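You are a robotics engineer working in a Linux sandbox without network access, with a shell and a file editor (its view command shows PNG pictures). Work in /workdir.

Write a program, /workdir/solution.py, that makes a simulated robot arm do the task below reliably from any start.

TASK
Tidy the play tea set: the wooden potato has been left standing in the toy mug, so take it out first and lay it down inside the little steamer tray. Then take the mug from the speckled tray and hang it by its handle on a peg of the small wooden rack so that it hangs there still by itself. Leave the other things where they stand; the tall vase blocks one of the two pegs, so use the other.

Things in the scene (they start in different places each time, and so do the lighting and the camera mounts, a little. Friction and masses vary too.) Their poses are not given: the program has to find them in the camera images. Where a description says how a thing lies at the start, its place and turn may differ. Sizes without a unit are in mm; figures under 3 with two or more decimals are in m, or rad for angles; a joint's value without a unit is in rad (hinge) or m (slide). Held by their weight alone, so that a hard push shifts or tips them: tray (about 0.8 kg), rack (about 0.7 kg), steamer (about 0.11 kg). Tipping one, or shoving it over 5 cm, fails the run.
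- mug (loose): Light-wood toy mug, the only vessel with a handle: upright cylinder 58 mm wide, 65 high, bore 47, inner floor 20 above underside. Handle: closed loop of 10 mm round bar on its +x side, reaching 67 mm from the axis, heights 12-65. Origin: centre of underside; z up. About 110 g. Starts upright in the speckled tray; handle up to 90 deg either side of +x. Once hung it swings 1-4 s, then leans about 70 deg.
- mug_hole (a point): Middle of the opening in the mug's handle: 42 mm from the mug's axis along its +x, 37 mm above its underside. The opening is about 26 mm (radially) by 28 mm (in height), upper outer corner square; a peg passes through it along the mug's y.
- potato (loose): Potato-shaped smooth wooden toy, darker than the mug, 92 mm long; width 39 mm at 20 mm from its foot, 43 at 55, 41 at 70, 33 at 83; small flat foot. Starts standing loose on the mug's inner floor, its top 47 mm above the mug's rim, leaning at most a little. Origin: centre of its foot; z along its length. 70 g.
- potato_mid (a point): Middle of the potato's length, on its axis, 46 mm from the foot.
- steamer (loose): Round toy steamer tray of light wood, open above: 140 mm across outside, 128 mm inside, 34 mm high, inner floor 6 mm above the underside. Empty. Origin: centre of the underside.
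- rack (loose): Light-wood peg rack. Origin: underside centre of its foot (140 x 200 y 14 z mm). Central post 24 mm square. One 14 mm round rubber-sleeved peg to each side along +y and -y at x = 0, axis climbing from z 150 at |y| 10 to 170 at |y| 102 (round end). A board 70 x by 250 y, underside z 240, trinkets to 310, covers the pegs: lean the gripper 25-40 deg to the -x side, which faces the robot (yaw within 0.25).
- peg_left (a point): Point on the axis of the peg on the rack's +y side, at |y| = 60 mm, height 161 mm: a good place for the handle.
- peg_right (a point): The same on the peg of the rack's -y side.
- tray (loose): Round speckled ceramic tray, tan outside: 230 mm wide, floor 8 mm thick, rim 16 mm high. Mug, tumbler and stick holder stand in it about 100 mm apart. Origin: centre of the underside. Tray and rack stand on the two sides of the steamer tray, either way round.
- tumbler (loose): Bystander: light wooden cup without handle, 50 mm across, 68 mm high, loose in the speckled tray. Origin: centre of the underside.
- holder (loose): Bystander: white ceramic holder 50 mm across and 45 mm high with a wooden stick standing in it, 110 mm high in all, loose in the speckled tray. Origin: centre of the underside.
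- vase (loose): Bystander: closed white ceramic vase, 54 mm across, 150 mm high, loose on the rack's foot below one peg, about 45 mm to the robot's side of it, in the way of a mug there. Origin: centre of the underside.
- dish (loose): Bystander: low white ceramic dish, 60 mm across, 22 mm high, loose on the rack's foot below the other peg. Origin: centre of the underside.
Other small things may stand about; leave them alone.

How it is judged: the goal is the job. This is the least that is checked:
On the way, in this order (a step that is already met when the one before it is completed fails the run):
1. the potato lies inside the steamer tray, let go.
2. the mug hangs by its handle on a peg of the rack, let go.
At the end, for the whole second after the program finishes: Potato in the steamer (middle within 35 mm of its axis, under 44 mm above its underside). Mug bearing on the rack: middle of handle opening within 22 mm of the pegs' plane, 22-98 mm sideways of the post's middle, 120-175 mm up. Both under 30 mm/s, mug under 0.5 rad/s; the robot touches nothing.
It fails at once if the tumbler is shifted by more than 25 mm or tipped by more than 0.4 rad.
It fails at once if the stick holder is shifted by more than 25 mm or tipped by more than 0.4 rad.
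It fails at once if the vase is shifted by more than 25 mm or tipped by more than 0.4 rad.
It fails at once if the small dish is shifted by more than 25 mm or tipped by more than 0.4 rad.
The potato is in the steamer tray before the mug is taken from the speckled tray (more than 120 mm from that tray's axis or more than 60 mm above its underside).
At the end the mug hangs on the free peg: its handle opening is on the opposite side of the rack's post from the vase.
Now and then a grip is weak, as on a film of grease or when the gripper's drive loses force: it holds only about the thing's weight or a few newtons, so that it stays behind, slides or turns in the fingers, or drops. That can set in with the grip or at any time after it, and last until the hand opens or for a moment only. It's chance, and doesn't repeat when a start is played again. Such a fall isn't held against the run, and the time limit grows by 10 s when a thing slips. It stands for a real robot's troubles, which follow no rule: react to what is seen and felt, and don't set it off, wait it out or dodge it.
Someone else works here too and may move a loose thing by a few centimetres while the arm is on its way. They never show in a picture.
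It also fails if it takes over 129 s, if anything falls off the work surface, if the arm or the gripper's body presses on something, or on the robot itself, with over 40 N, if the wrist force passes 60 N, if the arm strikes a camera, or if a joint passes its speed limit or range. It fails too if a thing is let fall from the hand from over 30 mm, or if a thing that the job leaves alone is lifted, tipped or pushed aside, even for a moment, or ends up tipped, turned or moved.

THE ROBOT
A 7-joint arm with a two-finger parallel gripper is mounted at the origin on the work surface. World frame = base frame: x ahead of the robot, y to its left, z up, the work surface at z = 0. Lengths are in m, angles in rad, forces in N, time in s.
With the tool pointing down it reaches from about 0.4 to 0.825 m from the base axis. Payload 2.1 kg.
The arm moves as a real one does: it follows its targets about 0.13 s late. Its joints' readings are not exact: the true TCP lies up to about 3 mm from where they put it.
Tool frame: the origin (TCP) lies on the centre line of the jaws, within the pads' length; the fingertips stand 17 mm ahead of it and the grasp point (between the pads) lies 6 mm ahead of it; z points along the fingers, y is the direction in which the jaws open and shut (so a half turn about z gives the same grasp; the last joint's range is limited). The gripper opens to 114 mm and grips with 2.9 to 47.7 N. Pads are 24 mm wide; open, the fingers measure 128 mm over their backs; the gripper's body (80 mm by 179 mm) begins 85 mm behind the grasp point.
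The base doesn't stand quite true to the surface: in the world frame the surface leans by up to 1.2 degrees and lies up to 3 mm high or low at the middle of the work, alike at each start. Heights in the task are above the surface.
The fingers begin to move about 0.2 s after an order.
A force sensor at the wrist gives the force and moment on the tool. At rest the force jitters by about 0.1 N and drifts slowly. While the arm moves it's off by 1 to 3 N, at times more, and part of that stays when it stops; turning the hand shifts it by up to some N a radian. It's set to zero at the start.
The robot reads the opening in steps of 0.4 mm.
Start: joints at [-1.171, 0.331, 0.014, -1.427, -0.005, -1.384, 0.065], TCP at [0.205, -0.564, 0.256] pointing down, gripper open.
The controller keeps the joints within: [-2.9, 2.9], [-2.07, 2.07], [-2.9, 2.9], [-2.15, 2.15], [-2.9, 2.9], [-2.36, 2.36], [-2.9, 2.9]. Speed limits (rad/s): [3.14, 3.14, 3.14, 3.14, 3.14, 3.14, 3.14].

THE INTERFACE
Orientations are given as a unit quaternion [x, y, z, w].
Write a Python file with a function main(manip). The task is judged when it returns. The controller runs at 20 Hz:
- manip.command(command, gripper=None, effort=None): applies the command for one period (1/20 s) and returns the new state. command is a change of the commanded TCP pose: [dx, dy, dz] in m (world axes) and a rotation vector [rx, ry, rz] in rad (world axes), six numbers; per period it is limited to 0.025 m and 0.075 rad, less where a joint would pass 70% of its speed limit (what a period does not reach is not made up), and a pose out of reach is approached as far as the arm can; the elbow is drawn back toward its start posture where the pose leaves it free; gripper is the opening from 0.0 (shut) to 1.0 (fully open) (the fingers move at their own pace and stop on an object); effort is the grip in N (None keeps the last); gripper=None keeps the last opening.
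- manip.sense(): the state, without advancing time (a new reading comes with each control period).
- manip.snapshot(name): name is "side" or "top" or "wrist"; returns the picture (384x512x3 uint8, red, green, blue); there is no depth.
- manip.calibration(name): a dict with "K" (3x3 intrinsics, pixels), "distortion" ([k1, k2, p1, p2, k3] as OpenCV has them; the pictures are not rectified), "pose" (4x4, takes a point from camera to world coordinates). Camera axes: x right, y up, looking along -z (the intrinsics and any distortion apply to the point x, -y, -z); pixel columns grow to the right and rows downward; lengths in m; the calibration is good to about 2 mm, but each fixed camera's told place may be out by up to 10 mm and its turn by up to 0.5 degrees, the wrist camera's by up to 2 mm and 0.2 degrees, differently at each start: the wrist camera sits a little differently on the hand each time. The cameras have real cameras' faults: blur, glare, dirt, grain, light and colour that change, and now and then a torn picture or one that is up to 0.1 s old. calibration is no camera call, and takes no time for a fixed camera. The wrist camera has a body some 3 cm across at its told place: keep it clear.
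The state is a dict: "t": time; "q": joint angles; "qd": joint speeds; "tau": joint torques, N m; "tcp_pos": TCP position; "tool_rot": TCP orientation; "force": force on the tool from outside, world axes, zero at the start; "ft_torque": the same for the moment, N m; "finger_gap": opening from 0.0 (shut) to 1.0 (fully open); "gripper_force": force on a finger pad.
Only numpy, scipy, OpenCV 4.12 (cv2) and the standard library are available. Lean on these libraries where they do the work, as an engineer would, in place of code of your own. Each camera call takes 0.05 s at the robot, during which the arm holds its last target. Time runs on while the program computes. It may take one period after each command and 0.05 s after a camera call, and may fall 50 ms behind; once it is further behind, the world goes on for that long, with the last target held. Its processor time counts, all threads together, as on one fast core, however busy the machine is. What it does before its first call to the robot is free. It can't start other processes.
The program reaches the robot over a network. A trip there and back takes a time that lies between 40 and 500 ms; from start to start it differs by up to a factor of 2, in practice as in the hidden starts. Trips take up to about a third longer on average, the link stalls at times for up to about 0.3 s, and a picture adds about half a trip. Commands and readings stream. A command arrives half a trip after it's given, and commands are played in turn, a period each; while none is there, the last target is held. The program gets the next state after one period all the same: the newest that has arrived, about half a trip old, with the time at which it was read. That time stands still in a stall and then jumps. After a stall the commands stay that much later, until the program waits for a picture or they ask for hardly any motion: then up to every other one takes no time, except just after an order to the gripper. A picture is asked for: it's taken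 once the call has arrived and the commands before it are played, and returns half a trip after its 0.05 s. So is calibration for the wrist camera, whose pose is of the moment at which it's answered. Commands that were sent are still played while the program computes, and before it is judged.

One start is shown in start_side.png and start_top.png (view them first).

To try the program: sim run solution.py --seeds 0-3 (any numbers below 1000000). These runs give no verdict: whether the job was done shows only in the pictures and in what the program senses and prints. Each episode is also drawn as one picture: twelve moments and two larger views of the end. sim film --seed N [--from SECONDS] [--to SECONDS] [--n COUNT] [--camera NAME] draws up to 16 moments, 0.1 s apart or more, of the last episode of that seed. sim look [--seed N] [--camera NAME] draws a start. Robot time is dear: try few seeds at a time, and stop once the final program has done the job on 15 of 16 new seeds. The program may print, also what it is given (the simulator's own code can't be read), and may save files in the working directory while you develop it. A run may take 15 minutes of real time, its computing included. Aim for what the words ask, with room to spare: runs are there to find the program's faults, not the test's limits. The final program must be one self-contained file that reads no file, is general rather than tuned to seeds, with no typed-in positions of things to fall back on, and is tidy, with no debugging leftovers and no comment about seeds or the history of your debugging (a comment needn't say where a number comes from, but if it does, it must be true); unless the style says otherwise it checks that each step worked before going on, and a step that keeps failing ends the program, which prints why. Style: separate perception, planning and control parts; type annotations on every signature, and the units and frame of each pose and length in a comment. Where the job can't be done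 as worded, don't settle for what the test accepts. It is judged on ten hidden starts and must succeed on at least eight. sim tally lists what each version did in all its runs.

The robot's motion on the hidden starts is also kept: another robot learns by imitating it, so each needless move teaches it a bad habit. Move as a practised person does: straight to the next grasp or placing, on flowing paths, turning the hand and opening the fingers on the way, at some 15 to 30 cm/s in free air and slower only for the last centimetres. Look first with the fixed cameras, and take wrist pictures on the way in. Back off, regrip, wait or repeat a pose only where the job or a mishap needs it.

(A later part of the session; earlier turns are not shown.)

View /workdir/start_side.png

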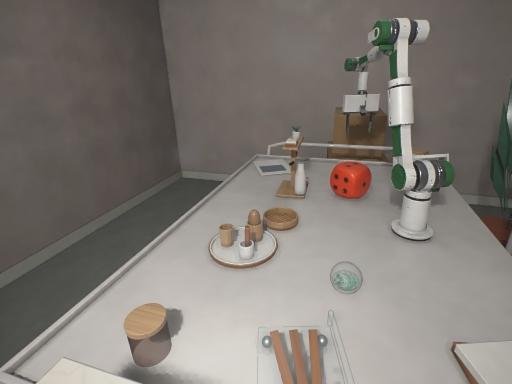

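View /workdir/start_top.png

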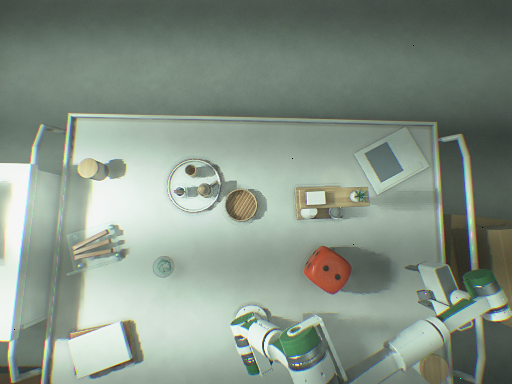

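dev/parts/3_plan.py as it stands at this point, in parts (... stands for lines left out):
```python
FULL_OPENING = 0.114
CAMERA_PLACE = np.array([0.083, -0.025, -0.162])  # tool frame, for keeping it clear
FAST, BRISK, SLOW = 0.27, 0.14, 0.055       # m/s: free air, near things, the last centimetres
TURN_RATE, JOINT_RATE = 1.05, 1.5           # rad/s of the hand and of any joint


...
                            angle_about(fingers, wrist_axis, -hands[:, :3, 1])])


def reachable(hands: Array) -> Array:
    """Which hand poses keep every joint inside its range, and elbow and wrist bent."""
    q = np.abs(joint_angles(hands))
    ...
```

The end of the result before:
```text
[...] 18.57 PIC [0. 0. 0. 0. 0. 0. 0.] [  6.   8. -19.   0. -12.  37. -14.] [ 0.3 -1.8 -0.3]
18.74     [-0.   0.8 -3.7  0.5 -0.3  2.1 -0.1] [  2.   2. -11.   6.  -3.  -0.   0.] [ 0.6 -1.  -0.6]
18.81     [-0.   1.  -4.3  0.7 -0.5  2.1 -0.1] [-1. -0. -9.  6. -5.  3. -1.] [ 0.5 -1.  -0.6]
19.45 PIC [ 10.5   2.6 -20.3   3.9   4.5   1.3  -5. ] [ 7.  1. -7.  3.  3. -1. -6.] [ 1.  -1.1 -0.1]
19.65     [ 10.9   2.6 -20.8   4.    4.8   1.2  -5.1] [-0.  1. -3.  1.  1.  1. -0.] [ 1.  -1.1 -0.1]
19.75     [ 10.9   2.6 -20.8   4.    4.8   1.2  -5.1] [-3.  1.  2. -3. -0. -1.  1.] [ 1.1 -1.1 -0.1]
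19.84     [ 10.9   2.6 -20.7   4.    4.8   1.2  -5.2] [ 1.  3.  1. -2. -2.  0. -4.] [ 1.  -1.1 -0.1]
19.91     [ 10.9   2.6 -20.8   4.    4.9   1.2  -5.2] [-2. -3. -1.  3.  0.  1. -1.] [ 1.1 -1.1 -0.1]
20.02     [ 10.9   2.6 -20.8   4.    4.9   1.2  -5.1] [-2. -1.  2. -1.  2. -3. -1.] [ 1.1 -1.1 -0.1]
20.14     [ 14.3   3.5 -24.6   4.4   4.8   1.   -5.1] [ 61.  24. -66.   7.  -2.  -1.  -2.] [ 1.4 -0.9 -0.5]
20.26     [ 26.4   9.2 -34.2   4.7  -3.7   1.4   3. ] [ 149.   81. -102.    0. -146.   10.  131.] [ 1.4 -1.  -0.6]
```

```bash
cd /workdir; sim film --seed 1 --from 5.2 --to 6.7 --n 16 --camera wrist; sim film --seed 0 --from 18.2 --to 19.7 --n 16 --camera wrist; cat > dev/t11.py <<'E'
from util import *
for tag,f,t0,pics,pt in (('43044','pics/part_5_1.png',5.2,(1,2,3),[.641,.197,.06]),('66885','pics/part_6_0.png',18.2,(5,6),[.606,-.165,.06])):
    L=pickle.load(open(f'/workdir/dev/data/r_{tag}.pkl','rb')); im=cv2.imread(f)
    ev=sorted([x[0] for x in L['states']]+[p[2] for p in L['pics']],key=lambda s:s['t']); ts=np.array([s['t'] for s in ev])
    uv=np.array([cam(WC,tcp(s)@HE).project(np.array(pt)) for s in ev])
    fr=[cv2.resize(im[225*(i//4):225*(i//4+1),300*(i%4):300*(i%4+1)],(512,384),interpolation=cv2.INTER_CUBIC) for i in range(16)]
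    u,v=uv[np.searchsorted(ts,t0+1)].astype(int); cr=lambda x:cv2.GaussianBlur(np.log(x.astype(np.float32).sum(2)+10),(0,0),1)[v-90:v+70,u-60:u+60].copy()
    def sh(a,b):
        W=np.eye(2,3,dtype=np.float32); W[:,2]=cv2.phaseCorrelate(cr(a),cr(b))[0]; return cv2.findTransformECC(cr(a),cr(b),W,cv2.MOTION_TRANSLATION,(3,100,1e-6),None,5)[1][:,2]
    ref=np.array([np.interp(t0+1.5,ts,uv[:,k]) for k in (0,1)])
    for i in range(16):
        t=t0+.1*i; print(round(t,1),'true',sh(fr[15],fr[i]).round(1),'read',(np.array([np.interp(t,ts,uv[:,k]) for k in (0,1)])-ref).round(1), 'gap',np.abs(ts-t).min().round(2))
    for i in pics:
        _,p,s=L['pics'][i]; print('pic',s['t'],sh(L['pics'][pics[-1]][1],p).round(1),(cam(WC,tcp(s)@HE).project(np.array(pt))-ref).round(1))
E
python3 dev/t11.py
```

```text
picture: /workdir/pics/part_5_1.png
picture: /workdir/pics/part_6_0.png
5.2 true [ 0.1 -5.4] read [-13.9   4.1] gap 0.11
5.3 true [ 1.2 -4.1] read [-11.6   4.7] gap 0.21
5.4 true [ 0.  -0.4] read [-9.4  5.2] gap 0.2
5.5 true [-1.2  2.1] read [-7.2  5.7] gap 0.1
5.6 true [-0.3  0.6] read [-4.9  6.2] gap 0.0
5.7 true [ 1.4 -2.6] read [-2.   2.4] gap 0.02
5.8 true [ 2.8 -4.5] read [-0.1 -0. ] gap 0.01
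5.9 true [ 2.2 -3.8] read [-0.4  0.4] gap 0.09
6.0 true [ 0.6 -1. ] read [-0.9  1. ] gap 0.19
6.1 true [-0.3  0.6] read [-1.3  1.6] gap 0.17
6.2 true [ 0.2 -0.2] read [-1.8  2.2] gap 0.08
6.3 true [ 1.9 -3.5] read [-1.3  1.5] gap 0.02
6.4 true [ 5.  -6.5] read [ 1.4 -1.9] gap 0.02
6.5 true [ 2.9 -4.6] read [ 0.8 -1. ] gap 0.03
6.6 true [ 1.3 -2. ] read [ 0.4 -0.5] gap 0.13
6.7 true [ 0. -0.] read [0. 0.] gap 0.23
pic 5.6 [ 0.1 -0.7] [-4.9  6.2]
pic 6.275 [0. 0.] [-2.2  2.6]
pic 6.9917 [-0. -0.] [-1.2  1.4]
18.2 true [ 0.  -4.5] read [10.8  4. ] gap 0.25
18.3 true [ 0.2 -3.2] read [8.6 4.4] gap 0.27
18.4 true [ 1.1 -1.1] read [6.5 4.8] gap 0.18
18.5 true [2.6 2.8] read [4.3 5.2] gap 0.07
18.6 true [1.6 4.4] read [2.2 5. ] gap 0.02
18.7 true [0.7 2.7] read [0.8 3.2] gap 0.02
18.8 true [0.3 1.8] read [0.4 2.3] gap 0.01
18.9 true [0.  1.3] read [0.3 1.8] gap 0.09
19.0 true [0. 1.] read [0.2 1.5] gap 0.19
19.1 true [-0.2 -0.2] read [0.1 1.1] gap 0.29
19.2 true [-0.3 -0.5] read [0.1 0.7] gap 0.25
19.3 true [-0.2 -0.3] read [0.  0.4] gap 0.15
19.4 true [-0.1 -0.2] read [-0.1 -0. ] gap 0.05
19.5 true [-0.  -0.1] read [-0.1 -0.2] gap 0.05
19.6 true [-0. -0.] read [-0.  -0.1] gap 0.05
19.7 true [-0. -0.] read [0. 0.] gap 0.0
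pic 18.575 [ 0.9 -1.8] [2.7 5.5]
pic 19.45 [-0.  0.] [-0.1 -0.2]
```

```bash
cd /workdir/dev; python3 - <<'E'
from ed import *
# ---- shapes
sub(H,'''    wood: Array = field(default_factory=no_points)      # wood-coloured faces: point, normal

    def __add__(self, other: Shape) -> Shape:
        return Shape(self.solids + other.solids, np.vstack([self.skin, other.skin]),
                     np.vstack([self.creases, other.creases]), np.vstack([self.wood, other.wood]))

    def distance(self, points: Array) -> Array:
        """Signed distance (m) of points in the shape's frame from its surface."""
        return np.min([solid(points) for solid in self.solids], axis=0)
''','''    wood: Array = field(default_factory=no_points)      # wood-coloured faces: point, normal
    pad: float = 0.0                                    # the solids count as grown by this much

    def __add__(self, other: Shape) -> Shape:
        return Shape(self.solids + other.solids, np.vstack([self.skin, other.skin]),
                     np.vstack([self.creases, other.creases]), np.vstack([self.wood, other.wood]))

    @cached_property
    def points(self) -> Array:
        """Points all over the shape's edges and curved faces."""
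        return np.vstack([self.creases[:, :3], self.skin[:, 0, :3]])

    @cached_property
    def bounds(self) -> tuple[Array, Array]:
        """Centre and half sides of the box round the shape."""
        low, high = self.points.min(axis=0), self.points.max(axis=0)
        return ((high + low) / 2).astype(np.float32), ((high - low) / 2 + self.pad).astype(np.float32)

    def distance(self, points: Array, limit: float = 0.05) -> Array:
        """Signed distance (m) of points in the shape's frame from its surface, `limit` at most."""
        centre, half = self.bounds
        inside = np.abs(points - centre) < half + limit
        near = inside[..., 0] & inside[..., 1] & inside[..., 2]
        distances = np.full(near.shape, limit, np.float32)
        if near.any():
            close = points[near]
            distances[near] = np.minimum(np.min([solid(close) for solid in self.solids], 0) - self.pad, limit)
        return distances
''')
sub(H,'from dataclasses import dataclass, field\n','from dataclasses import dataclass, field, replace\nfrom functools import cached_property\n')
sub(H,'from scipy.ndimage import gaussian_filter1d, uniform_filter1d\nfrom scipy.spatial.transform import Rotation, Slerp','from scipy.ndimage import uniform_filter1d, zoom\nfrom scipy.spatial.transform import Rotation')
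sub(H,'(Shape([lambda p, shape=shape: shape.distance(p) - pad]), pose)','(replace(shape, pad=shape.pad + pad), pose)')
sub(H,'''    """A step could not be done; the message says why."""
''','''    """The job can't go on; the message says why."""


class Mishap(Exception):
    """A step went wrong in a way that another try may put right."""
''')
sub(H,'TRAY = cup(0.115, 0.016, 0.107, TRAY_FLOOR, False, 0.008)','''TRAY = replace(cup(0.115, 0.016, 0.104, TRAY_FLOOR, False, 0.008), skin=no_links(),
               creases=np.vstack([circle(0.1145, 0.008, 0.006), circle(0.110, 0.015, 0.006)]))''')
sub(H,'(0.032, 0.110)], False)  # the room that a leaning stick may take','(0.036, 0.110)], False)  # the room that the leaning stick may take')
sub(H,'MUG = MUG_BODY + HANDLE\n','MUG = MUG_BODY + HANDLE\nFULL_MUG = FULL_MUG_BODY + HANDLE\n')
sub(H,'RACK = RACK_FRAME + PEGS\n','RACK = RACK_FRAME + PEGS\n')
open('parts/0_head.py','a').write('RACK_BULK = RACK_FRAME + TRINKETS\nHOLDER_BULK = HOLDER + STICK\n')
sub(P,"shape.distance(local).min(axis=1, initial=1.0)","shape.distance(local, 0.001).min(axis=1, initial=1.0)")
sub(P,"0.1 + 0.9 * mean_over","0.25 + 0.75 * mean_over")
sub(P,"SURE, FAINT = 0.5, 0.3 ","SURE, FAINT = 0.45, 0.3 ")
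sub(P,"        self.shades = cv2.merge","        self.colourful = (np.ptp(rgb, axis=2) > 0.2 * total) & (yellow < 0.25 * (red - blue) / total)\n        self.shades = cv2.merge")
sub(P,'''        return h[..., :2] / np.maximum(h[..., 2:], 1e-3)
''','''        return h[..., :2] / np.maximum(h[..., 2:], 1e-3)

    def at_height(self, pixels: Array, z: float) -> Array:
        """World points (n, 3; m) at height z that show at these places of the rectified picture."""
        rays = np.column_stack([pixels, np.ones(len(pixels))]) @ np.linalg.inv(self.matrix).T
        rays = rays * [1, -1, -1] @ self.pose[:3, :3].T
        return self.pose[:3, 3] + rays * (z - self.pose[2, 3]) / rays[:, 2:]
''')

# ---- planning core
sub(PL,'TURN_RATE, JOINT_RATE = 1.05, 1.5 ','TURN_RATE, JOINT_RATE = 1.15, 1.5 ')
cut(PL,'def reachable(',None,'''def reach_margin(hands: Array) -> Array:
    """For each hand pose, how far (rad) the joints are inside their ranges and from straight."""
    q = np.abs(joint_angles(hands))
    return np.minimum(np.min([2.8, 2.0, 1.0, 2.125, 2.8, 2.3, 2.8] - q, axis=1),
                      np.min(q[:, [3, 5]] - [0.4, 0.3], axis=1))


def ball(centre: Array, radius: float) -> Array:
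    directions = np.array([d for d in itertools.product((-1.0, 0.0, 1.0), repeat=3) if any(d)])
    return centre + radius * unit(directions)


def spaced_out(points: Array, cell: float) -> Array:
    """One point for each cube of side `cell` (m)."""
    return points[np.unique(np.floor(points / cell) @ [1, 1000, 1000000], return_index=True)[1]]


GRIPPER_BODY = box((-0.040, -0.0895, -0.170), (0.040, 0.0895, -0.079), True, 0.008)
HAND_POINTS = np.vstack([  # tool frame: the body's edges and faces, camera, last link, wrist joint
    GRIPPER_BODY.points, GRIPPER_BODY.wood[:, :3],
    ball(CAMERA_PLACE, 0.020), ball(-0.215 * Z, 0.050), ball(-0.323 * Z, 0.095)])

Leg = tuple[Array, float]  # the hand pose to go to, and the speed (m/s) on the way there


def row_time(step: Array, speed: float = FAST) -> Any:
    """Time (s) that changes of the hand's row (..., 6) take."""
    return np.maximum(np.linalg.norm(step[..., :3], axis=-1) / speed,
                      np.linalg.norm(step[..., 3:], axis=-1) / TURN_RATE)


def travel_time(start: Array, end: Array) -> float:
    return float(row_time(row_of(end) - row_of(start)))


def between(start: Array, end: Array, count: int) -> Array:
    return poses_of(np.linspace(row_of(start), row_of(end), count))


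def trajectory(start: Array, legs: Sequence[Leg]) -> Array:
    """Hand poses, one a period, along straight legs with rounded corners and soft ends."""
    corners = [row_of(start), *(row_of(end) for end, _ in legs)]
    rows = np.vstack([corners[0], *(np.linspace(a, b, 9)[1:] for a, b in zip(corners, corners[1:]))])
    steps = np.maximum(row_time(np.diff(rows, axis=0), np.repeat([speed for _, speed in legs], 8)),
                       np.abs(np.diff(joint_angles(poses_of(rows)), axis=0)).max(axis=1) / JOINT_RATE)
    times = np.r_[0, np.cumsum(steps + 1e-6)]
    ticks = np.arange(-4, np.ceil(times[-1] / PERIOD) + 5) * PERIOD
    samples = np.column_stack([np.interp(ticks, times, column) for column in rows.T])
    for width in (7, 3):
        samples = uniform_filter1d(samples, width, axis=0, mode="nearest")
    return poses_of(samples[1:])


def cheapest_bend(costs: Array, ups: Array, outs: Array) -> Array:
    """The (up, out) offset (m) at each station of a path that starts and ends at zero offset and
    has the least sum of `costs` (station, up, out) and squared steps; by dynamic programming."""
    up_steps, out_steps = ((values[:, None] - values) ** 2 for values in (ups, outs))
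    totals = [ups[:, None] ** 2 + outs ** 2 + costs[0]]
    for cost in costs[1:]:
        spread = np.min(totals[-1][None] + up_steps[..., None], axis=1)
        totals.append(np.min(spread[:, None] + out_steps, axis=2) + cost)
    path = [(0.0, 0.0)]
    for total in reversed(totals):
        i, j = np.unravel_index(np.argmin(total + (ups[:, None] - path[-1][0]) ** 2
                                          + (outs - path[-1][1]) ** 2), total.shape)
        path.append((ups[i], outs[j]))
    return np.array([*path, (0.0, 0.0)])[::-1]


class Room:
    """What the hand has to keep clear of, with its fingers at `opening` (m) and maybe a `load`
    (a held shape and its pose in the tool frame)."""

    def __init__(self, things: Sequence[Placed], opening: float, load: Placed | None = None) -> None:
        self.things = things
        carried = [] if load is None else [spaced_out(apply(load[1], load[0].points), 0.005)]
        self.points = np.vstack([HAND_POINTS, fingers(opening).points, *carried])  # tool frame
        self.few_points = spaced_out(self.points, 0.025)

    def gaps(self, hands: Array, points: Array) -> Array:
        """For each hand pose, the least distance (m) from tool-frame points to things and table."""
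        world = (points @ hands[:, :3, :3].transpose(0, 2, 1) + hands[:, None, :3, 3]).astype(np.float32)
        gaps = world[..., 2] - surface_height(world[..., 0], world[..., 1])
        for shape, pose in self.things:
            centre, half = shape.bounds
            extent = (np.abs(pose[:3, :3]) @ half + 0.05).astype(np.float32)
            inside = np.abs(world - apply(pose, centre).astype(np.float32)) < extent
            near = inside[..., 0] & inside[..., 1] & inside[..., 2]
            gaps[near] = np.minimum(gaps[near], shape.distance(apply(inverse(pose), world[near])))
        return np.minimum(gaps.min(axis=1), 0.05)

    def gap(self, hands: Iterable[Array]) -> float:
        """Least clearance (m) over some hand poses; -1 if one is out of reach."""
        hands = np.array(list(hands))
        return float(self.gaps(hands, self.points).min()) if reach_margin(hands).min() >= 0 else -1.0

    def shortfall(self, rows: Array, wanted: Array) -> Array:
        """By how much (m) hand rows miss the wanted clearance; lack of reach counts as such."""
        hands = poses_of(rows)
        return np.maximum(wanted - self.gaps(hands, self.few_points), 0.4 * (0.01 - reach_margin(hands)))

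    def route(self, start: Array, end: Array, margin: float = 0.03, speed: float = FAST) -> list[Leg]:
        """Legs through free air: straight if there is room, else bent over or round the things."""
        first, last = row_of(start), row_of(end)
        duration = float(row_time(last - first))
        share = np.linspace(0, 1, int(duration / 0.13) + 4)
        at_start, at_end = self.gaps(np.array([start, end]), self.few_points)
        wanted = np.minimum(margin, np.minimum(at_start + 0.06 * duration * share,
                                               at_end + 0.06 * duration * (1 - share)))
        line = first + np.outer(share, last - first)
        if self.shortfall(line, wanted)[1:-1].max() < 0.001:
            return [(end, speed)]
        outward = unit((first + last)[:3] * [1, 1, 0])
        ups, outs = np.linspace(0, 0.24, 7), np.linspace(-0.16, 0.16, 9)
        lattice = np.zeros((len(ups), len(outs), 6))
        lattice[..., :3] = ups[:, None, None] * Z + outs[:, None] * outward

        def candidates() -> Iterable[tuple[list[Leg], float]]:
            # Near the base only an upright hand is in reach, so the lean may have to come late.
            for lateness in (1, 2.5, 0.5):
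                line[:, 4:] = first[4:] + np.outer(share ** lateness, (last - first)[4:])
                nodes = line[1:-1, None, None] + lattice
                lack = self.shortfall(nodes.reshape(-1, 6), np.repeat(wanted[1:-1], ups.size * outs.size))
                lack = zoom(lack.reshape(nodes.shape[:3]), (1, 49 / 7, 65 / 9), order=1)
                bend = cheapest_bend(60 * np.maximum(lack, 0) ** 2, np.linspace(0, 0.24, 49),
                                     np.linspace(-0.16, 0.16, 65))
                rows = line.copy()
                rows[:, :3] += bend[:, :1] * Z + bend[:, 1:] * outward
                halfway = self.shortfall((rows[1:] + rows[:-1]) / 2, (wanted[1:] + wanted[:-1]) / 2)
                yield [(hand, speed) for hand in poses_of(rows[1:])], -float(halfway.max())

        return first_clear(candidates(), -0.25 * margin, -0.5 * margin, "no free path for the arm")


def first_clear(candidates: Iterable[tuple[Any, float]], wanted: float, least: float, why: str) -> Any:
    """The first candidate with the wanted clearance (m), else the clearest if it has the least."""
    best, best_gap = None, least
    for candidate, gap in candidates:
        if gap >= wanted:
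            return candidate
        if gap > best_gap:
            best, best_gap = candidate, gap
    if best is None:
        raise JobFailed(why)
    return best
''')

# ---- scene
sub(SC,"whose peg the vase leaves free\n\n","whose peg the vase leaves free\n    clutter: list[Placed]\n\n")
cut(SC,'        named = {"tray"','    def floor','''        named = {"tray": [(TRAY, self.tray)], "steamer": [(STEAMER, self.steamer)],
                 "rack": [(RACK_BULK, self.rack), *ornaments(self.rack, self.free_side)],
                 "pegs": [(PEGS, self.rack)], "mug": [(MUG, self.mug)], "potato": [(POTATO, self.potato)],
                 "tumbler": [(TUMBLER, self.tumbler)], "holder": [(HOLDER_BULK, self.holder)],
                 "clutter": self.clutter}
        return [thing for name, things in named.items() if name not in without for thing in things]

    def correct(self, tray: Array) -> None:
        """Take the top camera's error out of every pose, given the tray's true pose."""
        error = shift(*(tray - self.tray)[:3, 3])
        for name in ("tray", "steamer", "rack", "mug", "potato", "tumbler", "holder"):
            setattr(self, name, error @ getattr(self, name))

''')
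sub(SC,'def survey(top','''def find_clutter(top: View) -> list[Placed]:
    """Large, strongly coloured things on the table, each taken to be as high as it is wide."""
    clutter = []
    for contour in cv2.findContours(top.colourful.astype(np.uint8), cv2.RETR_EXTERNAL, cv2.CHAIN_APPROX_NONE)[0]:
        if cv2.contourArea(contour) > 300:
            points = top.camera.at_height(contour[:, 0], 0.08)[:, :2].astype(np.float32)
            (x, y), sides, angle = cv2.minAreaRect(points)
            if x > 0.15 and abs(y) < 0.7:  # the robot's own colours show outside these limits
                a, b = np.array(sides) / 2
                clutter.append((box((-a, -b, 0), (a, b, min(sides)), False, 0.02),
                                standing(x, y, yaw=np.radians(angle))))
    return clutter


def survey(top''')
sub(SC,'''                 free_side=1 if''','''                 clutter=find_clutter(top), free_side=1 if''')
s=open('parts/2_scene.py').read().replace('FULL_MUG_BODY + HANDLE','FULL_MUG'); open('parts/2_scene.py','w').write(s)

# ---- job planning
cut(PJ,'POTATO_OPENING, MUG','def degrees','''POTATO_OPENING, MUG_OPENING = 0.072, 0.082  # m between the pads on the way in
LAY_OPENING = 0.056                         # m: enough to free the potato inside the steamer's rim
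POTATO_GRIP_POINT = np.array([0.0, 0.0, 0.070])  # potato frame: on the part above the mug's rim
MUG_GRIP_POINT = np.array([-0.005, 0.0, 0.049])  # mug frame: keeps the hand off the rack's board
STAND_OFF = 0.085                      # m back along the fingers, where the wrist picture is taken
LAY_GAP, LAY_STAND_OFF = 0.002, 0.075  # m: left under the potato; height of the picture before
PEG_ENTRY, PEG_SEAT = 0.133, 0.062     # m from the post: the handle before the peg's tip, and hung
TIGHT = 0.005                          # m: clearance wanted from what is being worked on


''')
cut(PJ,'def as_gripped','def lay_pose','''def as_gripped(grasp: Array, thing: Array, round_thing: bool) -> Array:
    """Pose in the tool frame of a thing once the jaws have centred it and squared it up."""
    held = inverse(grasp) @ thing
    axis = unit(held[:3, 2] * [1, 0, 1])
    across = np.cross(-Y, axis) if round_thing else unit(held[:3, 0] - (held[:3, 0] @ axis) * axis)
    held[:3, :3] = np.column_stack([across, np.cross(axis, across), axis])
    held[1, 3] = 0.0
    return held


''')
sub(PJ,'''    middle = scene.steamer[:3, 3] + toward_low_end * 0.034 * (1 - np.cos(tilt))
''','''    middle = scene.steamer[:3, 3] + toward_low_end * 0.034 * (1 - np.cos(tilt))
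    middle += 0.006 * hand[:3, 2] * [1, 1, 0]  # and leaning fingers get more room at the rim
''')
sub(PJ,'''0.022)],
                POTATO_OPENING)''','''0.022)],
                LAY_OPENING)''')
sub(PJ,"room.gap([lay, raised(lay, LAY_STAND_OFF), raised(lay, 0.07, 0.03)])","room.gap(between(lay, raised(lay, LAY_STAND_OFF), 3))")
sub(PJ,"TIGHT, -0.01, \"no room to lay","TIGHT, -0.008, \"no room to lay")
cut(PJ,'    def candidates() -> Iterable[tuple[Hanging',None,'''    def candidates() -> Iterable[tuple[Hanging, float]]:
        # Rolling the hand toward the post, square to the peg or beyond, eases the arm's reach.
        for lean, roll, entry_roll in itertools.product(degrees(40, 36, 32, 28, 25, 22, 20),
                                                        degrees(6, 14, 22, 28), degrees(0, 8)):
            entry, through = (putting(attitude(heading(scene.rack), lean, side * angle), hole,
                                      apply(scene.rack, peg_point(side, reach)))
                              for reach, angle in ((PEG_ENTRY, roll + entry_roll), (PEG_SEAT, roll)))
            if reach_margin(np.array([entry, through])).min() < 0.02:
                continue
            seated = through
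            for _ in range(7):
                lower = raised(seated, -0.001)
                if MUG.distance(apply(inverse(lower @ held), peg)).min() > PEG_RADIUS + 0.004:
                    seated = lower
            away = raised(seated, 0.005, 0.075)
            gap = min(loaded.gap(between(entry, through, 4)), opened.gap(between(seated, away, 4)))
            yield Hanging(entry, through, seated, away), gap

    return first_clear(candidates(), 0.003, -0.002, "the free peg is out of the arm's reach")


def plan_rack_view(scene: Scene, held: Array, entry: Array, camera: Camera) -> Array:
    """A hand pose near `entry` from which the wrist camera (posed in the tool frame) sees the free
    peg, clear of the rack by more than the rack's pose may be out."""
    side = scene.free_side
    steps = np.array(list(itertools.product(  # from the entry: rack x, y, z (m), yaw, roll, less lean
        -np.arange(0.04, 0.15, 0.02), side * np.array([0, 0.03, 0.06]), np.arange(0, 0.13, 0.03),
        degrees(0, -15, 15), side * degrees(0, 10), degrees(0, 6, 12))))
    steps = steps[np.argsort(np.linalg.norm(steps * [1, 1, 1, 0.2, 0.2, 0.2], axis=1))]
    hands = poses_of(row_of(entry) + np.hstack([steps[:, :3] @ scene.rack[:3, :3].T, steps[:, 3:]]))
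    peg = apply(scene.rack, np.array([peg_point(side, reach) for reach in (0.05, 0.08, 0.11)]))
    peg_in_tool = (peg - hands[:, None, :3, 3]) @ hands[:, :3, :3]
    off_centre = np.abs(camera.project(peg_in_tool) - camera.matrix[:2, 2])
    framed = np.all(off_centre < camera.matrix[:2, 2] - 25, axis=(1, 2))
    room = Room(scene.things("mug"), MUG_WIDTH, (MUG, held))
    board = padded([(RACK_BULK, scene.rack)], 0.004)

    def candidates() -> Iterable[tuple[Array, float]]:
        for hand in hands[framed & (reach_margin(hands) > 0.03)][:300]:
            if in_sight(peg, (hand @ camera.pose)[:3, 3], [*board, (MUG, hand @ held)]).all():
                yield hand, room.gap([hand])

    return first_clear(candidates(), 0.028, 0.018, "no pose in reach shows the free peg")


def plan_lookout(scene: Scene, point: Array, opening: float) -> Array:
    """A hand pose from which the wrist camera looks down on the table round a world point."""
    room = Room(scene.things(), opening)
    yaw = float(np.arctan2(point[1], point[0]))
    radius = np.clip(np.hypot(point[0], point[1]), 0.48, 0.75)
    hands = (turn(yaw * Z) @ shift(radius - back, 0, height) @ attitude(0, lean)
             for height in (0.24, 0.30, 0.38) for back in (0.04, 0.10, 0.16) for lean in degrees(12, 0))
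    return first_clear(((hand, room.gap([hand])) for hand in hands), 0.035, 0.02, "no room to look round")
''')
sub(PJ,"padded(scene.things(\"pegs\", \"mug\"), 0.005)","padded(scene.things(\"pegs\", \"mug\"), 0.004)")
E
sh build.sh; cd ..; cat > dev/t_plan.py <<'E'
from util import *
L=pickle.load(open('dev/data/scenes2.pkl','rb')); D=pickle.load(open('dev/data/p0_1.pkl','rb')); start=tcp(D['s'])
tv=S.View(D['top'][1],cam(D['top'][0]),False); clut=S.find_clutter(tv); print([(c[0].bounds,c[1][:3,3]) for c in clut])
def T(s,legs,room):
    tr=S.trajectory(s,legs); g=room.gaps(tr,room.points); return f'{len(legs)}/{len(tr)*.05:.1f}s/g{g.min()*1000:.0f}/z{tr[:,2,3].max()*100:.0f}/r{S.reach_margin(tr).min():.2f}'
for i,d,_ in L[int(sys.argv[1])::int(sys.argv[2])]:
    d=dict(d); d['clutter']=clut; sc=S.Scene(**d); side=sc.free_side; o=[]; t=time.process_time()
    try:
        g=S.plan_potato_grasp(sc,start); so=S.raised(g,0,.085); rm=S.Room(S.padded(sc.things(),.01),.072); r=rm.route(start,so); o+=[f'gy{S.row_of(g)[3]:.1f} {T(start,r,rm)}']
        held=S.as_gripped(g,sc.potato,True); li=S.raised(g,.07); lay=S.plan_lay(sc,li,held); rm=S.Room(sc.things('potato'),.043,(S.POTATO,held)); r=rm.route(li,S.raised(lay,.075))
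        o+=[f'ly{S.row_of(lay)[3]:.1f}/{np.degrees(S.row_of(lay)[5]):.0f} {T(li,r,rm)}']; sc.potato=lay@held
        g,op=S.plan_mug_grasp(sc); cl=S.raised(lay,.05); rm=S.Room(sc.things(),op); r=rm.route(cl,S.raised(g,0,.085)); o+=[f'mug{np.degrees(S.row_of(g)[5]):.0f},{op} {T(cl,r,rm)}']
        held=S.as_gripped(g,sc.mug,False); h=S.plan_hanging(sc,held); o+=[f'hang{np.degrees(S.row_of(h.entry)[4:]).round()}']
        v=S.plan_rack_view(sc,held,h.entry,cam(WC,HE)); o+=[f'view{(sc.rack[:3,:3].T@(v-h.entry)[:3,3]*100).round()}']
        li=S.raised(g,.05); rm=S.Room(sc.things('mug'),.058,(S.MUG,held)); r=rm.route(li,v); o+=[T(li,r,rm)]; r=rm.route(v,h.entry,.012,.14); o+=[T(v,r,rm)]
    except S.JobFailed as e: o+=['FAIL '+str(e)]
    print(i,sc.rack[:2,3].round(2),side,*o,f'cpu{time.process_time()-t:.1f}')
E
export OPENBLAS_NUM_THREADS=1; for k in 0 1 2 3; do python3 dev/t_plan.py $k 4 > /tmp/p$k & done; wait; cat /tmp/p? | sort -n | uniq
```

```text
[((array([0.    , 0.    , 0.0741], dtype=float32), array([0.0847, 0.0741, 0.0741], dtype=float32)), array([ 0.2303, -0.2997, -0.005 ]))]
2 [0.62 0.28] 1 gy-0.9 21/2.9s/g2/z25/r0.01 ly-1.0/35 12/1.7s/g25/z17/r0.09 mug0,0.082 1/2.0s/g26/z14/r0.56 hang[  6. -40.] view[-6.  0. -0.] 17/2.7s/g22/z22/r0.07 1/0.9s/g16/z16/r0.31 cpu0.7
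3 [ 0.57 -0.29] -1 gy0.8 27/3.7s/g38/z25/r0.01 ly0.1/45 14/2.1s/g25/z18/r0.16 mug0,0.082 11/1.5s/g27/z15/r0.50 hang[ -6. -40.] view[-4. -3.  0.] 24/3.6s/g22/z26/r0.03 1/0.8s/g16/z15/r0.32 cpu0.7
4 [0.59 0.18] -1 gy-0.1 1/2.2s/g50/z25/r0.11 ly-0.1/45 13/2.1s/g25/z17/r0.16 mug0,0.082 10/1.5s/g23/z14/r0.28 hang[-36. -32.] view[-10.   0.  12.] 16/2.4s/g16/z29/r0.01 FAIL no free path for the arm cpu0.6
5 [ 0.51 -0.33] 1 gy0.6 24/3.4s/g23/z28/r0.02 ly0.3/45 13/2.0s/g25/z18/r0.15 mug0,0.082 10/1.5s/g19/z15/r0.23 hang[ 30. -36.] view[-10.   0.  12.] 15/2.1s/g28/z28/r0.01 7/1.6s/g-6/z28/r0.01 cpu0.6
6 [0.61 0.3 ] -1 gy-2.1 24/3.2s/g22/z25/r0.24 ly-2.1/45 13/1.9s/g25/z17/r0.12 mug0,0.082 1/1.5s/g27/z14/r0.11 hang[-30. -40.] view[-4.  0.  0.] 10/1.7s/g18/z16/r0.13 1/0.7s/g21/z16/r0.04 cpu0.5
7 [ 0.55 -0.24] 1 gy1.2 27/3.7s/g23/z25/r0.04 ly0.2/45 15/2.1s/g25/z18/r0.39 mug0,0.082 12/1.7s/g20/z15/r0.50 hang[ 30. -32.] FAIL no pose in reach shows the free peg cpu0.5
8 [0.56 0.22] -1 gy-1.9 20/2.7s/g27/z25/r0.26 ly-1.0/40 14/2.0s/g25/z17/r0.43 mug0,0.072 9/1.3s/g19/z14/r0.56 hang[ -6. -20.] FAIL no pose in reach shows the free peg cpu0.7
9 [ 0.53 -0.27] -1 gy-0.4 28/3.9s/g27/z26/r0.01 ly-0.4/45 13/2.0s/g22/z21/r0.18 mug0,0.082 11/1.6s/g19/z17/r0.60 hang[ -6. -40.] view[-4. -3. -0.] 23/3.7s/g16/z29/r0.05 1/0.8s/g16/z15/r0.30 cpu0.6
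10 [0.61 0.19] -1 gy0.1 1/2.4s/g50/z25/r0.01 ly0.1/45 13/2.1s/g25/z17/r0.13 mug0,0.082 1/1.2s/g24/z14/r0.19 hang[-30. -32.] view[-8. -0.  6.] 12/1.8s/g17/z23/r0.09 5/1.2s/g3/z23/r0.04 cpu0.4
11 [0.59 0.26] 1 gy0.7 16/2.2s/g25/z25/r0.06 ly0.3/45 13/2.0s/g25/z18/r0.13 mug0,0.082 8/1.2s/g25/z14/r0.32 hang[  6. -40.] view[-6. -0. -0.] 19/2.9s/g19/z25/r0.02 1/0.9s/g16/z16/r0.25 cpu0.5
12 [ 0.63 -0.19] 1 gy1.6 27/3.7s/g20/z25/r0.01 ly0.5/45 15/2.1s/g25/z18/r0.40 mug0,0.082 11/1.6s/g21/z15/r0.55 hang[ 22. -40.] view[-10.  -0.   9.] 12/1.7s/g29/z25/r0.09 1/1.4s/g-0/z25/r0.04 cpu0.6
13 [ 0.63 -0.19] 1 gy1.4 26/3.5s/g28/z25/r0.01 ly0.5/45 15/2.1s/g25/z18/r0.32 mug0,0.082 10/1.5s/g19/z15/r0.55 hang[ 22. -40.] view[-10.  -0.   9.] 1/1.6s/g32/z25/r0.08 1/1.4s/g-0/z25/r0.03 cpu0.5
14 [ 0.53 -0.17] -1 gy0.9 28/3.9s/g29/z32/r0.01 ly-0.0/45 15/2.3s/g24/z18/r0.16 mug0,0.082 10/1.4s/g24/z15/r0.54 hang[ -6. -32.] view[-4. -3. -0.] 21/3.4s/g14/z29/r0.04 1/0.8s/g16/z16/r0.19 cpu0.6
15 [0.57 0.31] 1 gy-1.0 20/2.8s/g22/z25/r0.01 ly-0.4/45 14/2.0s/g25/z17/r0.15 mug0,0.082 9/1.4s/g25/z14/r0.47 hang[  6. -40.] view[-6.  0. -0.] 20/3.1s/g17/z27/r0.03 1/0.9s/g15/z16/r0.32 cpu0.8
16 [ 0.56 -0.32] 1 gy1.4 24/3.3s/g48/z25/r0.01 ly0.1/45 16/2.4s/g25/z18/r0.13 mug0,0.072 9/1.2s/g17/z15/r0.35 hang[ 22. -40.] view[-10.   0.   9.] 1/2.0s/g17/z25/r0.05 1/1.4s/g-0/z25/r0.03 cpu0.5
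17 [0.58 0.22] -1 gy-1.9 20/2.8s/g18/z25/r0.10 ly-0.9/40 14/2.0s/g25/z17/r0.32 mug0,0.082 12/1.6s/g20/z14/r0.43 hang[-14. -25.] view[-12.  -0.  12.] 13/1.9s/g24/z29/r0.03 FAIL no free path for the arm cpu0.9
18 [ 0.56 -0.24] 1 gy-0.9 26/3.6s/g37/z27/r0.01 ly-1.7/25 12/1.7s/g23/z17/r0.09 mug0,0.082 18/2.4s/g21/z16/r0.17 hang[ 22. -32.] FAIL no pose in reach shows the free peg cpu0.7
19 [ 0.48 -0.31] -1 gy0.9 24/3.4s/g28/z27/r0.01 ly0.4/45 13/2.0s/g24/z18/r0.10 mug0,0.082 10/1.5s/g24/z15/r0.47 hang[ -6. -28.] view[-6. -0.  0.] 20/3.1s/g11/z29/r0.02 1/0.9s/g16/z16/r0.07 cpu0.9
20 [ 0.56 -0.19] 1 gy1.4 27/3.7s/g47/z26/r0.01 ly-0.0/45 17/2.5s/g25/z18/r0.13 mug0,0.082 12/1.6s/g28/z15/r0.48 hang[ 30. -32.] FAIL no pose in reach shows the free peg cpu0.5
21 [0.57 0.31] 1 gy1.4 1/2.8s/g50/z25/r0.31 ly-1.1/20 20/3.0s/g24/z22/r0.35 mug0,0.082 9/1.3s/g20/z16/r0.42 hang[  6. -40.] view[-6.  0.  0.] 20/3.2s/g14/z24/r0.03 1/0.9s/g16/z16/r0.31 cpu1.1
22 [ 0.64 -0.08] -1 gy1.5 28/3.8s/g39/z25/r0.01 ly1.5/35 12/1.7s/g25/z18/r0.13 mug0,0.082 1/1.8s/g30/z15/r0.22 hang[ -6. -32.] view[-4. -3.  0.] 20/2.8s/g8/z20/r0.01 1/0.8s/g16/z16/r0.15 cpu0.6
23 [0.56 0.29] 1 gy0.9 18/2.4s/g27/z25/r0.08 ly-0.9/35 18/2.9s/g25/z18/r0.01 mug0,0.082 1/1.3s/g32/z14/r0.21 hang[  6. -40.] view[-6. -0. -0.] 19/2.8s/g13/z25/r0.01 1/0.9s/g16/z16/r0.24 cpu0.7
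24 [ 0.58 -0.27] 1 gy1.2 22/3.0s/g42/z25/r0.01 ly1.2/30 11/1.6s/g25/z17/r0.11 mug0,0.082 20/2.7s/g23/z15/r0.30 hang[ 22. -40.] view[-10.  -0.   9.] 13/2.3s/g21/z25/r0.01 1/1.4s/g-1/z25/r0.03 cpu0.7
25 [0.57 0.29] 1 gy0.3 1/2.2s/g50/z25/r0.04 ly-0.3/45 14/2.2s/g25/z17/r0.15 mug0,0.082 11/1.5s/g25/z14/r0.45 hang[  6. -40.] view[-6. -0. -0.] 21/3.2s/g1/z28/r0.03 1/0.9s/g16/z16/r0.13 cpu0.5
26 [0.65 0.15] 1 gy-1.4 18/2.4s/g34/z25/r0.01 ly-0.7/40 13/1.9s/g25/z17/r0.10 mug0,0.082 1/1.2s/g18/z14/r0.44 hang[ 36. -36.] view[-8.  0. 12.] 1/2.3s/g25/z29/r0.04 7/1.6s/g-6/z29/r0.04 cpu0.5
27 [ 0.51 -0.31] 1 gy-0.2 30/4.1s/g40/z28/r0.01 ly-0.2/45 13/2.0s/g23/z21/r0.18 mug0,0.082 11/1.6s/g19/z17/r0.46 hang[ 36. -36.] FAIL no pose in reach shows the free peg cpu0.4
28 [0.54 0.33] 1 gy-2.2 1/2.8s/g26/z25/r0.18 ly-0.4/45 18/2.5s/g25/z17/r0.30 mug0,0.082 8/1.2s/g19/z14/r0.40 hang[  6. -40.] view[-6. -0.  0.] 19/3.0s/g15/z26/r0.05 1/0.9s/g15/z16/r0.33 cpu0.5
29 [0.67 0.14] 1 gy0.2 1/2.1s/g50/z25/r0.07 ly-0.9/40 15/2.5s/g25/z17/r0.17 mug0,0.082 1/1.9s/g27/z14/r0.61 hang[  6. -40.] view[-6. -0. -0.] 17/2.8s/g17/z20/r0.02 1/0.9s/g16/z16/r0.08 cpu0.5
30 [0.54 0.32] -1 gy0.2 1/2.0s/g29/z25/r0.10 ly0.2/45 13/2.0s/g24/z17/r0.16 mug0,0.072 10/1.4s/g16/z15/r0.50 hang[-30. -32.] view[-8.  0.  6.] 17/2.5s/g13/z23/r0.01 1/1.2s/g2/z23/r0.02 cpu0.5
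31 [ 0.62 -0.24] -1 gy1.1 23/3.2s/g45/z25/r0.01 ly1.1/35 12/1.7s/g25/z17/r0.13 mug0,0.082 1/2.1s/g28/z15/r0.39 hang[ -6. -40.] view[-4. -3. -0.] 18/2.9s/g26/z22/r0.03 1/0.8s/g16/z15/r0.21 cpu0.7
32 [ 0.53 -0.22] 1 gy1.0 26/3.6s/g27/z26/r0.01 ly0.2/45 14/2.1s/g25/z18/r0.19 mug0,0.082 10/1.4s/g26/z15/r0.54 hang[ 22. -28.] FAIL no pose in reach shows the free peg cpu0.5
33 [ 0.53 -0.3 ] -1 gy0.5 23/3.2s/g20/z27/r0.01 ly0.3/45 13/2.0s/g25/z17/r0.13 mug0,0.082 1/1.2s/g27/z15/r0.36 hang[ -6. -40.] view[-4. -3.  0.] 19/2.9s/g18/z22/r0.04 1/0.8s/g16/z15/r0.18 cpu0.6
34 [0.59 0.33] 1 gy0.7 19/2.5s/g30/z25/r0.01 ly-0.0/45 14/2.2s/g21/z18/r0.11 mug0,0.082 12/1.8s/g25/z14/r0.27 hang[  6. -40.] view[-6.  0. -0.] 18/2.9s/g29/z21/r0.05 1/0.9s/g15/z16/r0.16 cpu0.6
35 [ 0.58 -0.31] 1 gy-0.3 27/3.7s/g49/z25/r0.01 ly-0.3/45 13/2.1s/g25/z18/r0.11 mug0,0.082 10/1.4s/g25/z15/r0.16 hang[  6. -40.] view[-6.  0.  0.] 15/2.5s/g14/z17/r0.01 1/0.9s/g16/z16/r0.05 cpu0.5
36 [0.64 0.24] 1 gy1.2 1/2.7s/g25/z25/r0.29 ly1.5/20 10/1.6s/g21/z18/r0.23 mug0,0.082 16/2.1s/g22/z15/r0.20 hang[  6. -40.] view[-6. -0. -0.] 17/2.5s/g16/z18/r0.03 1/0.9s/g15/z16/r0.14 cpu0.8
37 [ 0.46 -0.24] -1 gy1.4 27/3.9s/g24/z31/r0.06 ly1.4/45 13/1.8s/g25/z17/r0.35 mug0,0.082 18/2.5s/g25/z15/r0.34 hang[ -6. -25.] view[-10.   0.   6.] 23/3.4s/g18/z30/r0.03 1/1.2s/g10/z23/r0.10 cpu0.8
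38 [0.66 0.1 ] -1 gy0.9 1/2.4s/g27/z25/r0.29 ly1.4/30 12/1.7s/g22/z21/r0.26 mug0,0.082 14/1.9s/g22/z17/r0.24 hang[ -6. -32.] view[-4. -3.  0.] 8/1.2s/g25/z16/r0.08 1/1.0s/g16/z16/r0.08 cpu0.6
39 [ 0.54 -0.15] -1 gy-0.1 31/4.2s/g45/z28/r0.01 ly-0.1/45 13/2.0s/g24/z18/r0.15 mug0,0.082 11/1.5s/g26/z15/r0.55 hang[ -6. -20.] FAIL no pose in reach shows the free peg cpu0.6
40 [ 0.5  -0.29] -1 gy-0.5 27/3.7s/g34/z26/r0.01 ly-0.3/45 13/2.1s/g23/z18/r0.12 mug0,0.082 11/1.6s/g18/z15/r0.39 hang[ -6. -28.] view[-6.  0. -0.] 21/3.1s/g3/z26/r0.02 1/0.9s/g16/z16/r0.07 cpu0.7
41 [0.53 0.31] -1 gy-1.0 20/2.8s/g38/z25/r0.01 ly-0.4/45 14/2.0s/g25/z17/r0.06 mug0,0.082 14/1.9s/g25/z14/r0.52 hang[ -6. -25.] FAIL no pose in reach shows the free peg cpu0.6
42 [0.56 0.26] 1 gy0.4 1/2.5s/g31/z25/r0.01 ly0.3/45 13/2.1s/g19/z17/r0.14 mug0,0.082 8/1.1s/g22/z14/r0.29 hang[  6. -32.] view[-6.  0.  0.] 17/2.6s/g25/z24/r0.03 1/0.9s/g16/z17/r0.04 cpu0.4
43 [0.69 0.15] 1 gy0.4 1/2.1s/g50/z25/r0.30 ly0.0/45 13/2.0s/g21/z20/r0.37 mug10,0.082 10/1.6s/g15/z16/r0.41 hang[ 36. -40.] view[-8. -0. 12.] 21/3.1s/g10/z28/r0.01 7/1.6s/g1/z28/r0.03 cpu0.8
44 [0.53 0.32] 1 gy0.7 1/2.2s/g28/z25/r0.07 ly-0.0/45 14/2.2s/g25/z18/r0.13 mug0,0.082 10/1.4s/g24/z14/r0.34 hang[  6. -32.] view[-6. -0.  0.] 20/2.9s/g-8/z24/r0.01 1/0.9s/g16/z17/r0.04 cpu0.5
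45 [0.56 0.2 ] 1 gy1.0 1/2.5s/g50/z25/r0.40 ly0.4/45 14/2.0s/g20/z21/r0.42 mug0,0.082 10/1.6s/g20/z16/r0.49 hang[  6. -28.] view[-8.  3.  6.] 23/3.3s/g-2/z23/r0.07 1/1.2s/g16/z23/r0.08 cpu0.8
46 [0.61 0.32] 1 gy0.6 16/2.2s/g24/z25/r0.06 ly0.2/45 13/2.1s/g25/z18/r0.12 mug0,0.082 1/1.5s/g25/z14/r0.31 hang[  6. -40.] view[-6.  0. -0.] 20/2.8s/g23/z20/r0.01 1/0.9s/g16/z16/r0.15 cpu0.4
47 [0.62 0.23] 1 gy1.2 1/2.6s/g50/z25/r0.46 ly0.3/45 14/2.0s/g21/z21/r0.42 mug20,0.072 11/1.7s/g20/z16/r0.56 hang[  6. -40.] view[-6.  0.  0.] 24/3.6s/g3/z20/r0.03 1/0.9s/g15/z15/r0.22 cpu0.9
48 [0.5  0.34] 1 gy0.6 1/2.1s/g47/z25/r0.29 ly0.6/45 13/1.8s/g19/z20/r0.34 mug0,0.072 10/1.6s/g16/z16/r0.45 hang[  6. -32.] view[-6. -0.  0.] 26/3.8s/g-2/z27/r0.02 1/0.9s/g16/z17/r0.12 cpu0.5
49 [0.53 0.23] 1 gy0.9 1/2.4s/g50/z25/r0.34 ly-0.0/45 15/2.1s/g22/z21/r0.40 mug0,0.082 11/1.7s/g21/z16/r0.56 hang[  6. -25.] view[-6. -0.  0.] 22/3.3s/g19/z26/r0.04 1/0.9s/g13/z18/r0.07 cpu0.5
50 [0.65 0.22] -1 gy0.5 15/2.1s/g32/z25/r0.01 ly-0.2/45 14/2.2s/g25/z17/r0.06 mug0,0.082 1/1.2s/g25/z14/r0.36 hang[-14. -36.] view[-4. -3.  0.] 1/1.3s/g42/z16/r0.03 1/0.8s/g18/z16/r0.03 cpu0.3
51 [ 0.68 -0.15] 1 gy-1.4 26/3.5s/g26/z25/r0.01 ly-1.2/45 13/1.8s/g19/z21/r0.35 mug0,0.072 11/1.6s/g18/z17/r0.44 hang[ 22. -40.] view[-10.   0.   9.] 8/1.2s/g15/z25/r0.07 1/1.4s/g-1/z25/r0.03 cpu0.6
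52 [ 0.6 -0.3] -1 gy0.9 24/3.3s/g47/z25/r0.01 ly0.2/45 14/2.1s/g25/z18/r0.15 mug0,0.082 9/1.3s/g19/z15/r0.29 hang[ -6. -36.] view[-4. -3.  0.] 20/2.8s/g17/z19/r0.06 1/0.8s/g16/z16/r0.14 cpu0.6
53 [ 0.55 -0.28] -1 gy0.9 24/3.3s/g37/z27/r0.01 ly0.2/45 14/2.1s/g25/z18/r0.09 mug0,0.082 1/1.5s/g27/z15/r0.39 hang[ -6. -40.] view[-4. -3.  0.] 20/3.1s/g19/z20/r0.11 1/0.8s/g16/z15/r0.39 cpu0.7
54 [ 0.49 -0.23] -1 gy0.8 27/3.8s/g22/z31/r0.01 ly0.3/45 13/2.1s/g25/z18/r0.16 mug0,0.082 8/1.1s/g21/z15/r0.22 hang[ -6. -28.] view[-6.  0.  0.] 21/3.2s/g-8/z27/r0.02 1/0.9s/g16/z16/r0.10 cpu0.6
55 [ 0.47 -0.29] -1 gy0.5 24/3.5s/g21/z31/r0.03 ly0.1/45 13/2.1s/g25/z17/r0.16 mug0,0.082 1/1.2s/g18/z15/r0.33 hang[ -6. -28.] view[-6. -0.  0.] 19/3.1s/g18/z26/r0.05 1/0.9s/g16/z16/r0.08 cpu0.6
56 [0.61 0.19] -1 gy0.6 1/2.2s/g50/z25/r0.29 ly0.0/45 14/2.1s/g21/z20/r0.33 mug10,0.072 10/1.5s/g16/z16/r0.51 hang[ -6. -28.] FAIL no pose in reach shows the free peg cpu0.7
57 [0.53 0.17] -1 gy0.2 1/2.1s/g45/z25/r0.08 ly0.2/45 13/2.0s/g25/z17/r0.18 mug0,0.082 1/1.5s/g27/z14/r0.41 FAIL the free peg is out of the arm's reach cpu0.3
58 [ 0.7  -0.14] -1 gy1.0 23/3.1s/g43/z25/r0.01 ly1.0/35 12/1.7s/g25/z17/r0.12 mug0,0.082 1/1.2s/g16/z15/r0.30 hang[-30. -36.] view[-4. -0. -0.] 14/2.1s/g24/z16/r0.04 1/0.7s/g21/z16/r0.05 cpu0.7
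59 [ 0.53 -0.28] -1 gy-0.6 26/3.7s/g39/z27/r0.01 ly0.1/45 14/2.2s/g25/z19/r0.05 mug0,0.082 10/1.5s/g20/z15/r0.40 hang[ -6. -40.] view[-4. -3. -0.] 21/3.1s/g7/z20/r0.06 1/0.8s/g16/z15/r0.18 cpu0.8
60 [ 0.6 -0.3] -1 gy1.2 28/3.8s/g50/z25/r0.01 ly-0.2/45 16/2.5s/g25/z18/r0.14 mug0,0.082 9/1.4s/g26/z15/r0.52 hang[ -6. -40.] view[-4. -3.  0.] 26/3.6s/g20/z19/r0.01 1/0.8s/g16/z15/r0.51 cpu0.7
61 [ 0.6  -0.23] 1 gy-0.5 30/4.0s/g27/z27/r0.01 ly-0.2/45 13/2.0s/g21/z21/r0.29 mug0,0.082 10/1.6s/g19/z17/r0.57 hang[ 22. -40.] view[-10.   0.   9.] 16/2.2s/g17/z25/r0.01 1/1.4s/g-1/z25/r0.03 cpu0.6
62 [ 0.66 -0.2 ] -1 gy-0.4 29/4.0s/g43/z28/r0.01 ly-0.0/45 13/2.3s/g18/z22/r0.04 mug10,0.082 10/1.5s/g20/z17/r0.55 hang[ -6. -32.] view[-4. -3. -0.] 22/3.2s/g10/z15/r0.03 1/0.8s/g16/z15/r0.19 cpu0.8
63 [ 0.55 -0.26] -1 gy0.7 26/3.5s/g25/z26/r0.01 ly0.6/45 13/2.0s/g25/z18/r0.16 mug0,0.082 10/1.4s/g27/z15/r0.50 hang[ -6. -40.] view[-4. -3. -0.] 21/3.1s/g17/z21/r0.11 1/0.8s/g16/z15/r0.20 cpu0.9
64 [ 0.61 -0.16] 1 gy-0.8 25/3.4s/g38/z25/r0.01 ly1.3/45 20/3.1s/g24/z18/r0.03 mug0,0.082 12/1.7s/g27/z15/r0.20 hang[ 22. -36.] FAIL no pose in reach shows the free peg cpu0.7
65 [ 0.61 -0.32] -1 gy-0.1 30/4.0s/g49/z27/r0.01 ly-0.1/45 13/2.0s/g24/z17/r0.16 mug0,0.082 11/1.6s/g28/z15/r0.48 hang[ -6. -40.] view[-4. -3.  0.] 26/3.7s/g14/z22/r0.03 1/0.8s/g16/z15/r0.21 cpu0.6
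66 [ 0.54 -0.29] 1 gy1.1 27/3.8s/g45/z25/r0.01 ly0.2/45 15/2.2s/g25/z18/r0.19 mug0,0.082 11/1.6s/g28/z15/r0.54 hang[ 30. -40.] view[-10.  -0.   9.] 17/2.6s/g29/z25/r0.01 1/1.4s/g1/z25/r0.03 cpu0.5
67 [ 0.56 -0.25] 1 gy1.0 26/3.6s/g33/z25/r0.01 ly0.3/45 14/2.1s/g25/z18/r0.24 mug0,0.082 10/1.5s/g27/z15/r0.45 hang[ 36. -36.] FAIL no pose in reach shows the free peg cpu0.4
68 [0.69 0.15] 1 gy0.4 1/2.1s/g50/z25/r0.10 ly1.5/45 15/2.2s/g25/z18/r0.20 mug0,0.072 14/2.0s/g16/z16/r0.30 hang[ 36. -36.] view[-8.  0. 12.] 18/2.6s/g4/z29/r0.10 7/1.5s/g3/z29/r0.06 cpu1.0
69 [0.69 0.16] 1 gy1.3 1/2.8s/g39/z25/r0.31 ly1.3/45 13/1.9s/g18/z20/r0.16 mug0,0.082 11/1.6s/g21/z16/r0.26 hang[ 36. -36.] view[-8. -0. 12.] 19/2.7s/g2/z29/r0.12 7/1.6s/g-5/z29/r0.03 cpu0.8
70 [0.5  0.29] 1 gy0.1 1/2.5s/g50/z25/r0.01 ly0.1/45 13/2.1s/g25/z17/r0.14 mug0,0.082 1/1.1s/g27/z14/r0.40 hang[  6. -25.] view[-10.  -0.   6.] 21/2.9s/g28/z25/r0.03 1/1.2s/g11/z24/r0.05 cpu0.5
71 [0.6  0.33] -1 gy-1.1 21/2.8s/g34/z25/r0.00 ly-0.8/45 13/1.9s/g25/z17/r0.06 mug0,0.082 1/1.3s/g21/z14/r0.40 hang[-36. -40.] view[-4. -0. -0.] 10/1.5s/g30/z16/r0.08 1/0.7s/g19/z16/r0.03 cpu0.4
72 [ 0.55 -0.27] 1 gy1.1 24/3.2s/g47/z25/r0.01 ly-0.0/45 15/2.3s/g25/z18/r0.17 mug0,0.082 8/1.2s/g26/z15/r0.36 hang[ 22. -32.] FAIL no pose in reach shows the free peg cpu0.5
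73 [ 0.49 -0.32] -1 gy1.8 23/3.3s/g15/z30/r0.18 ly0.4/45 16/2.2s/g25/z17/r0.41 mug0,0.082 8/1.1s/g27/z15/r0.46 hang[ -6. -40.] view[-4. -3.  0.] 20/3.2s/g15/z25/r0.03 1/0.8s/g16/z15/r0.41 cpu0.6
74 [ 0.51 -0.32] -1 gy-0.3 27/3.7s/g23/z26/r0.01 ly-0.3/45 13/2.1s/g24/z17/r0.16 mug0,0.082 10/1.6s/g18/z16/r0.21 hang[ -6. -40.] view[-4. -3. -0.] 23/3.7s/g6/z28/r0.03 1/0.8s/g16/z15/r0.32 cpu0.6
75 [0.64 0.27] -1 gy0.5 1/2.1s/g44/z25/r0.03 ly1.4/40 14/2.0s/g25/z17/r0.11 mug0,0.082 1/1.2s/g17/z14/r0.21 hang[ -6. -36.] view[-4.  0. -0.] 13/2.4s/g23/z17/r0.01 1/0.8s/g16/z16/r0.01 cpu0.4
76 [0.62 0.27] 1 gy1.3 20/2.7s/g13/z25/r0.22 ly-1.0/35 20/3.0s/g25/z18/r0.24 mug0,0.072 1/1.2s/g19/z14/r0.45 hang[  6. -40.] view[-6.  0. -0.] 16/2.4s/g22/z21/r0.04 1/0.9s/g16/z16/r0.04 cpu0.8
77 [ 0.56 -0.31] -1 gy1.6 1/3.6s/g29/z25/r0.02 ly0.1/45 17/2.4s/g25/z18/r0.41 mug0,0.082 9/1.4s/g15/z15/r0.51 hang[ -6. -40.] view[-4. -3. -0.] 24/3.4s/g25/z23/r0.02 1/0.8s/g16/z15/r0.27 cpu0.6
78 [ 0.47 -0.29] 1 gy-0.7 28/3.9s/g29/z28/r0.01 ly-0.7/45 13/1.9s/g20/z21/r0.35 mug0,0.082 13/1.9s/g23/z17/r0.39 hang[ 30. -32.] view[-10.   0.   9.] 18/2.5s/g5/z25/r0.04 FAIL no free path for the arm cpu0.9
79 [ 0.46 -0.25] -1 gy0.8 27/3.8s/g22/z30/r0.01 ly0.0/45 14/2.2s/g25/z18/r0.15 mug0,0.082 1/1.4s/g28/z15/r0.37 FAIL the free peg is out of the arm's reach cpu0.4
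80 [ 0.6  -0.29] 1 gy0.8 27/3.7s/g50/z25/r0.01 ly-0.4/45 16/2.5s/g25/z18/r0.14 mug0,0.082 1/1.5s/g28/z15/r0.52 hang[ 14. -40.] view[-10.  -0.   6.] 1/2.1s/g32/z22/r0.03 1/1.2s/g8/z22/r0.03 cpu0.6
81 [ 0.49 -0.32] 1 gy-0.8 31/4.1s/g31/z28/r0.01 ly-0.6/45 13/1.8s/g20/z21/r0.40 mug0,0.082 11/1.6s/g18/z17/r0.50 hang[ 36. -40.] view[-8. -0. 12.] 19/2.7s/g17/z28/r0.01 7/1.6s/g-6/z28/r0.02 cpu0.7
```

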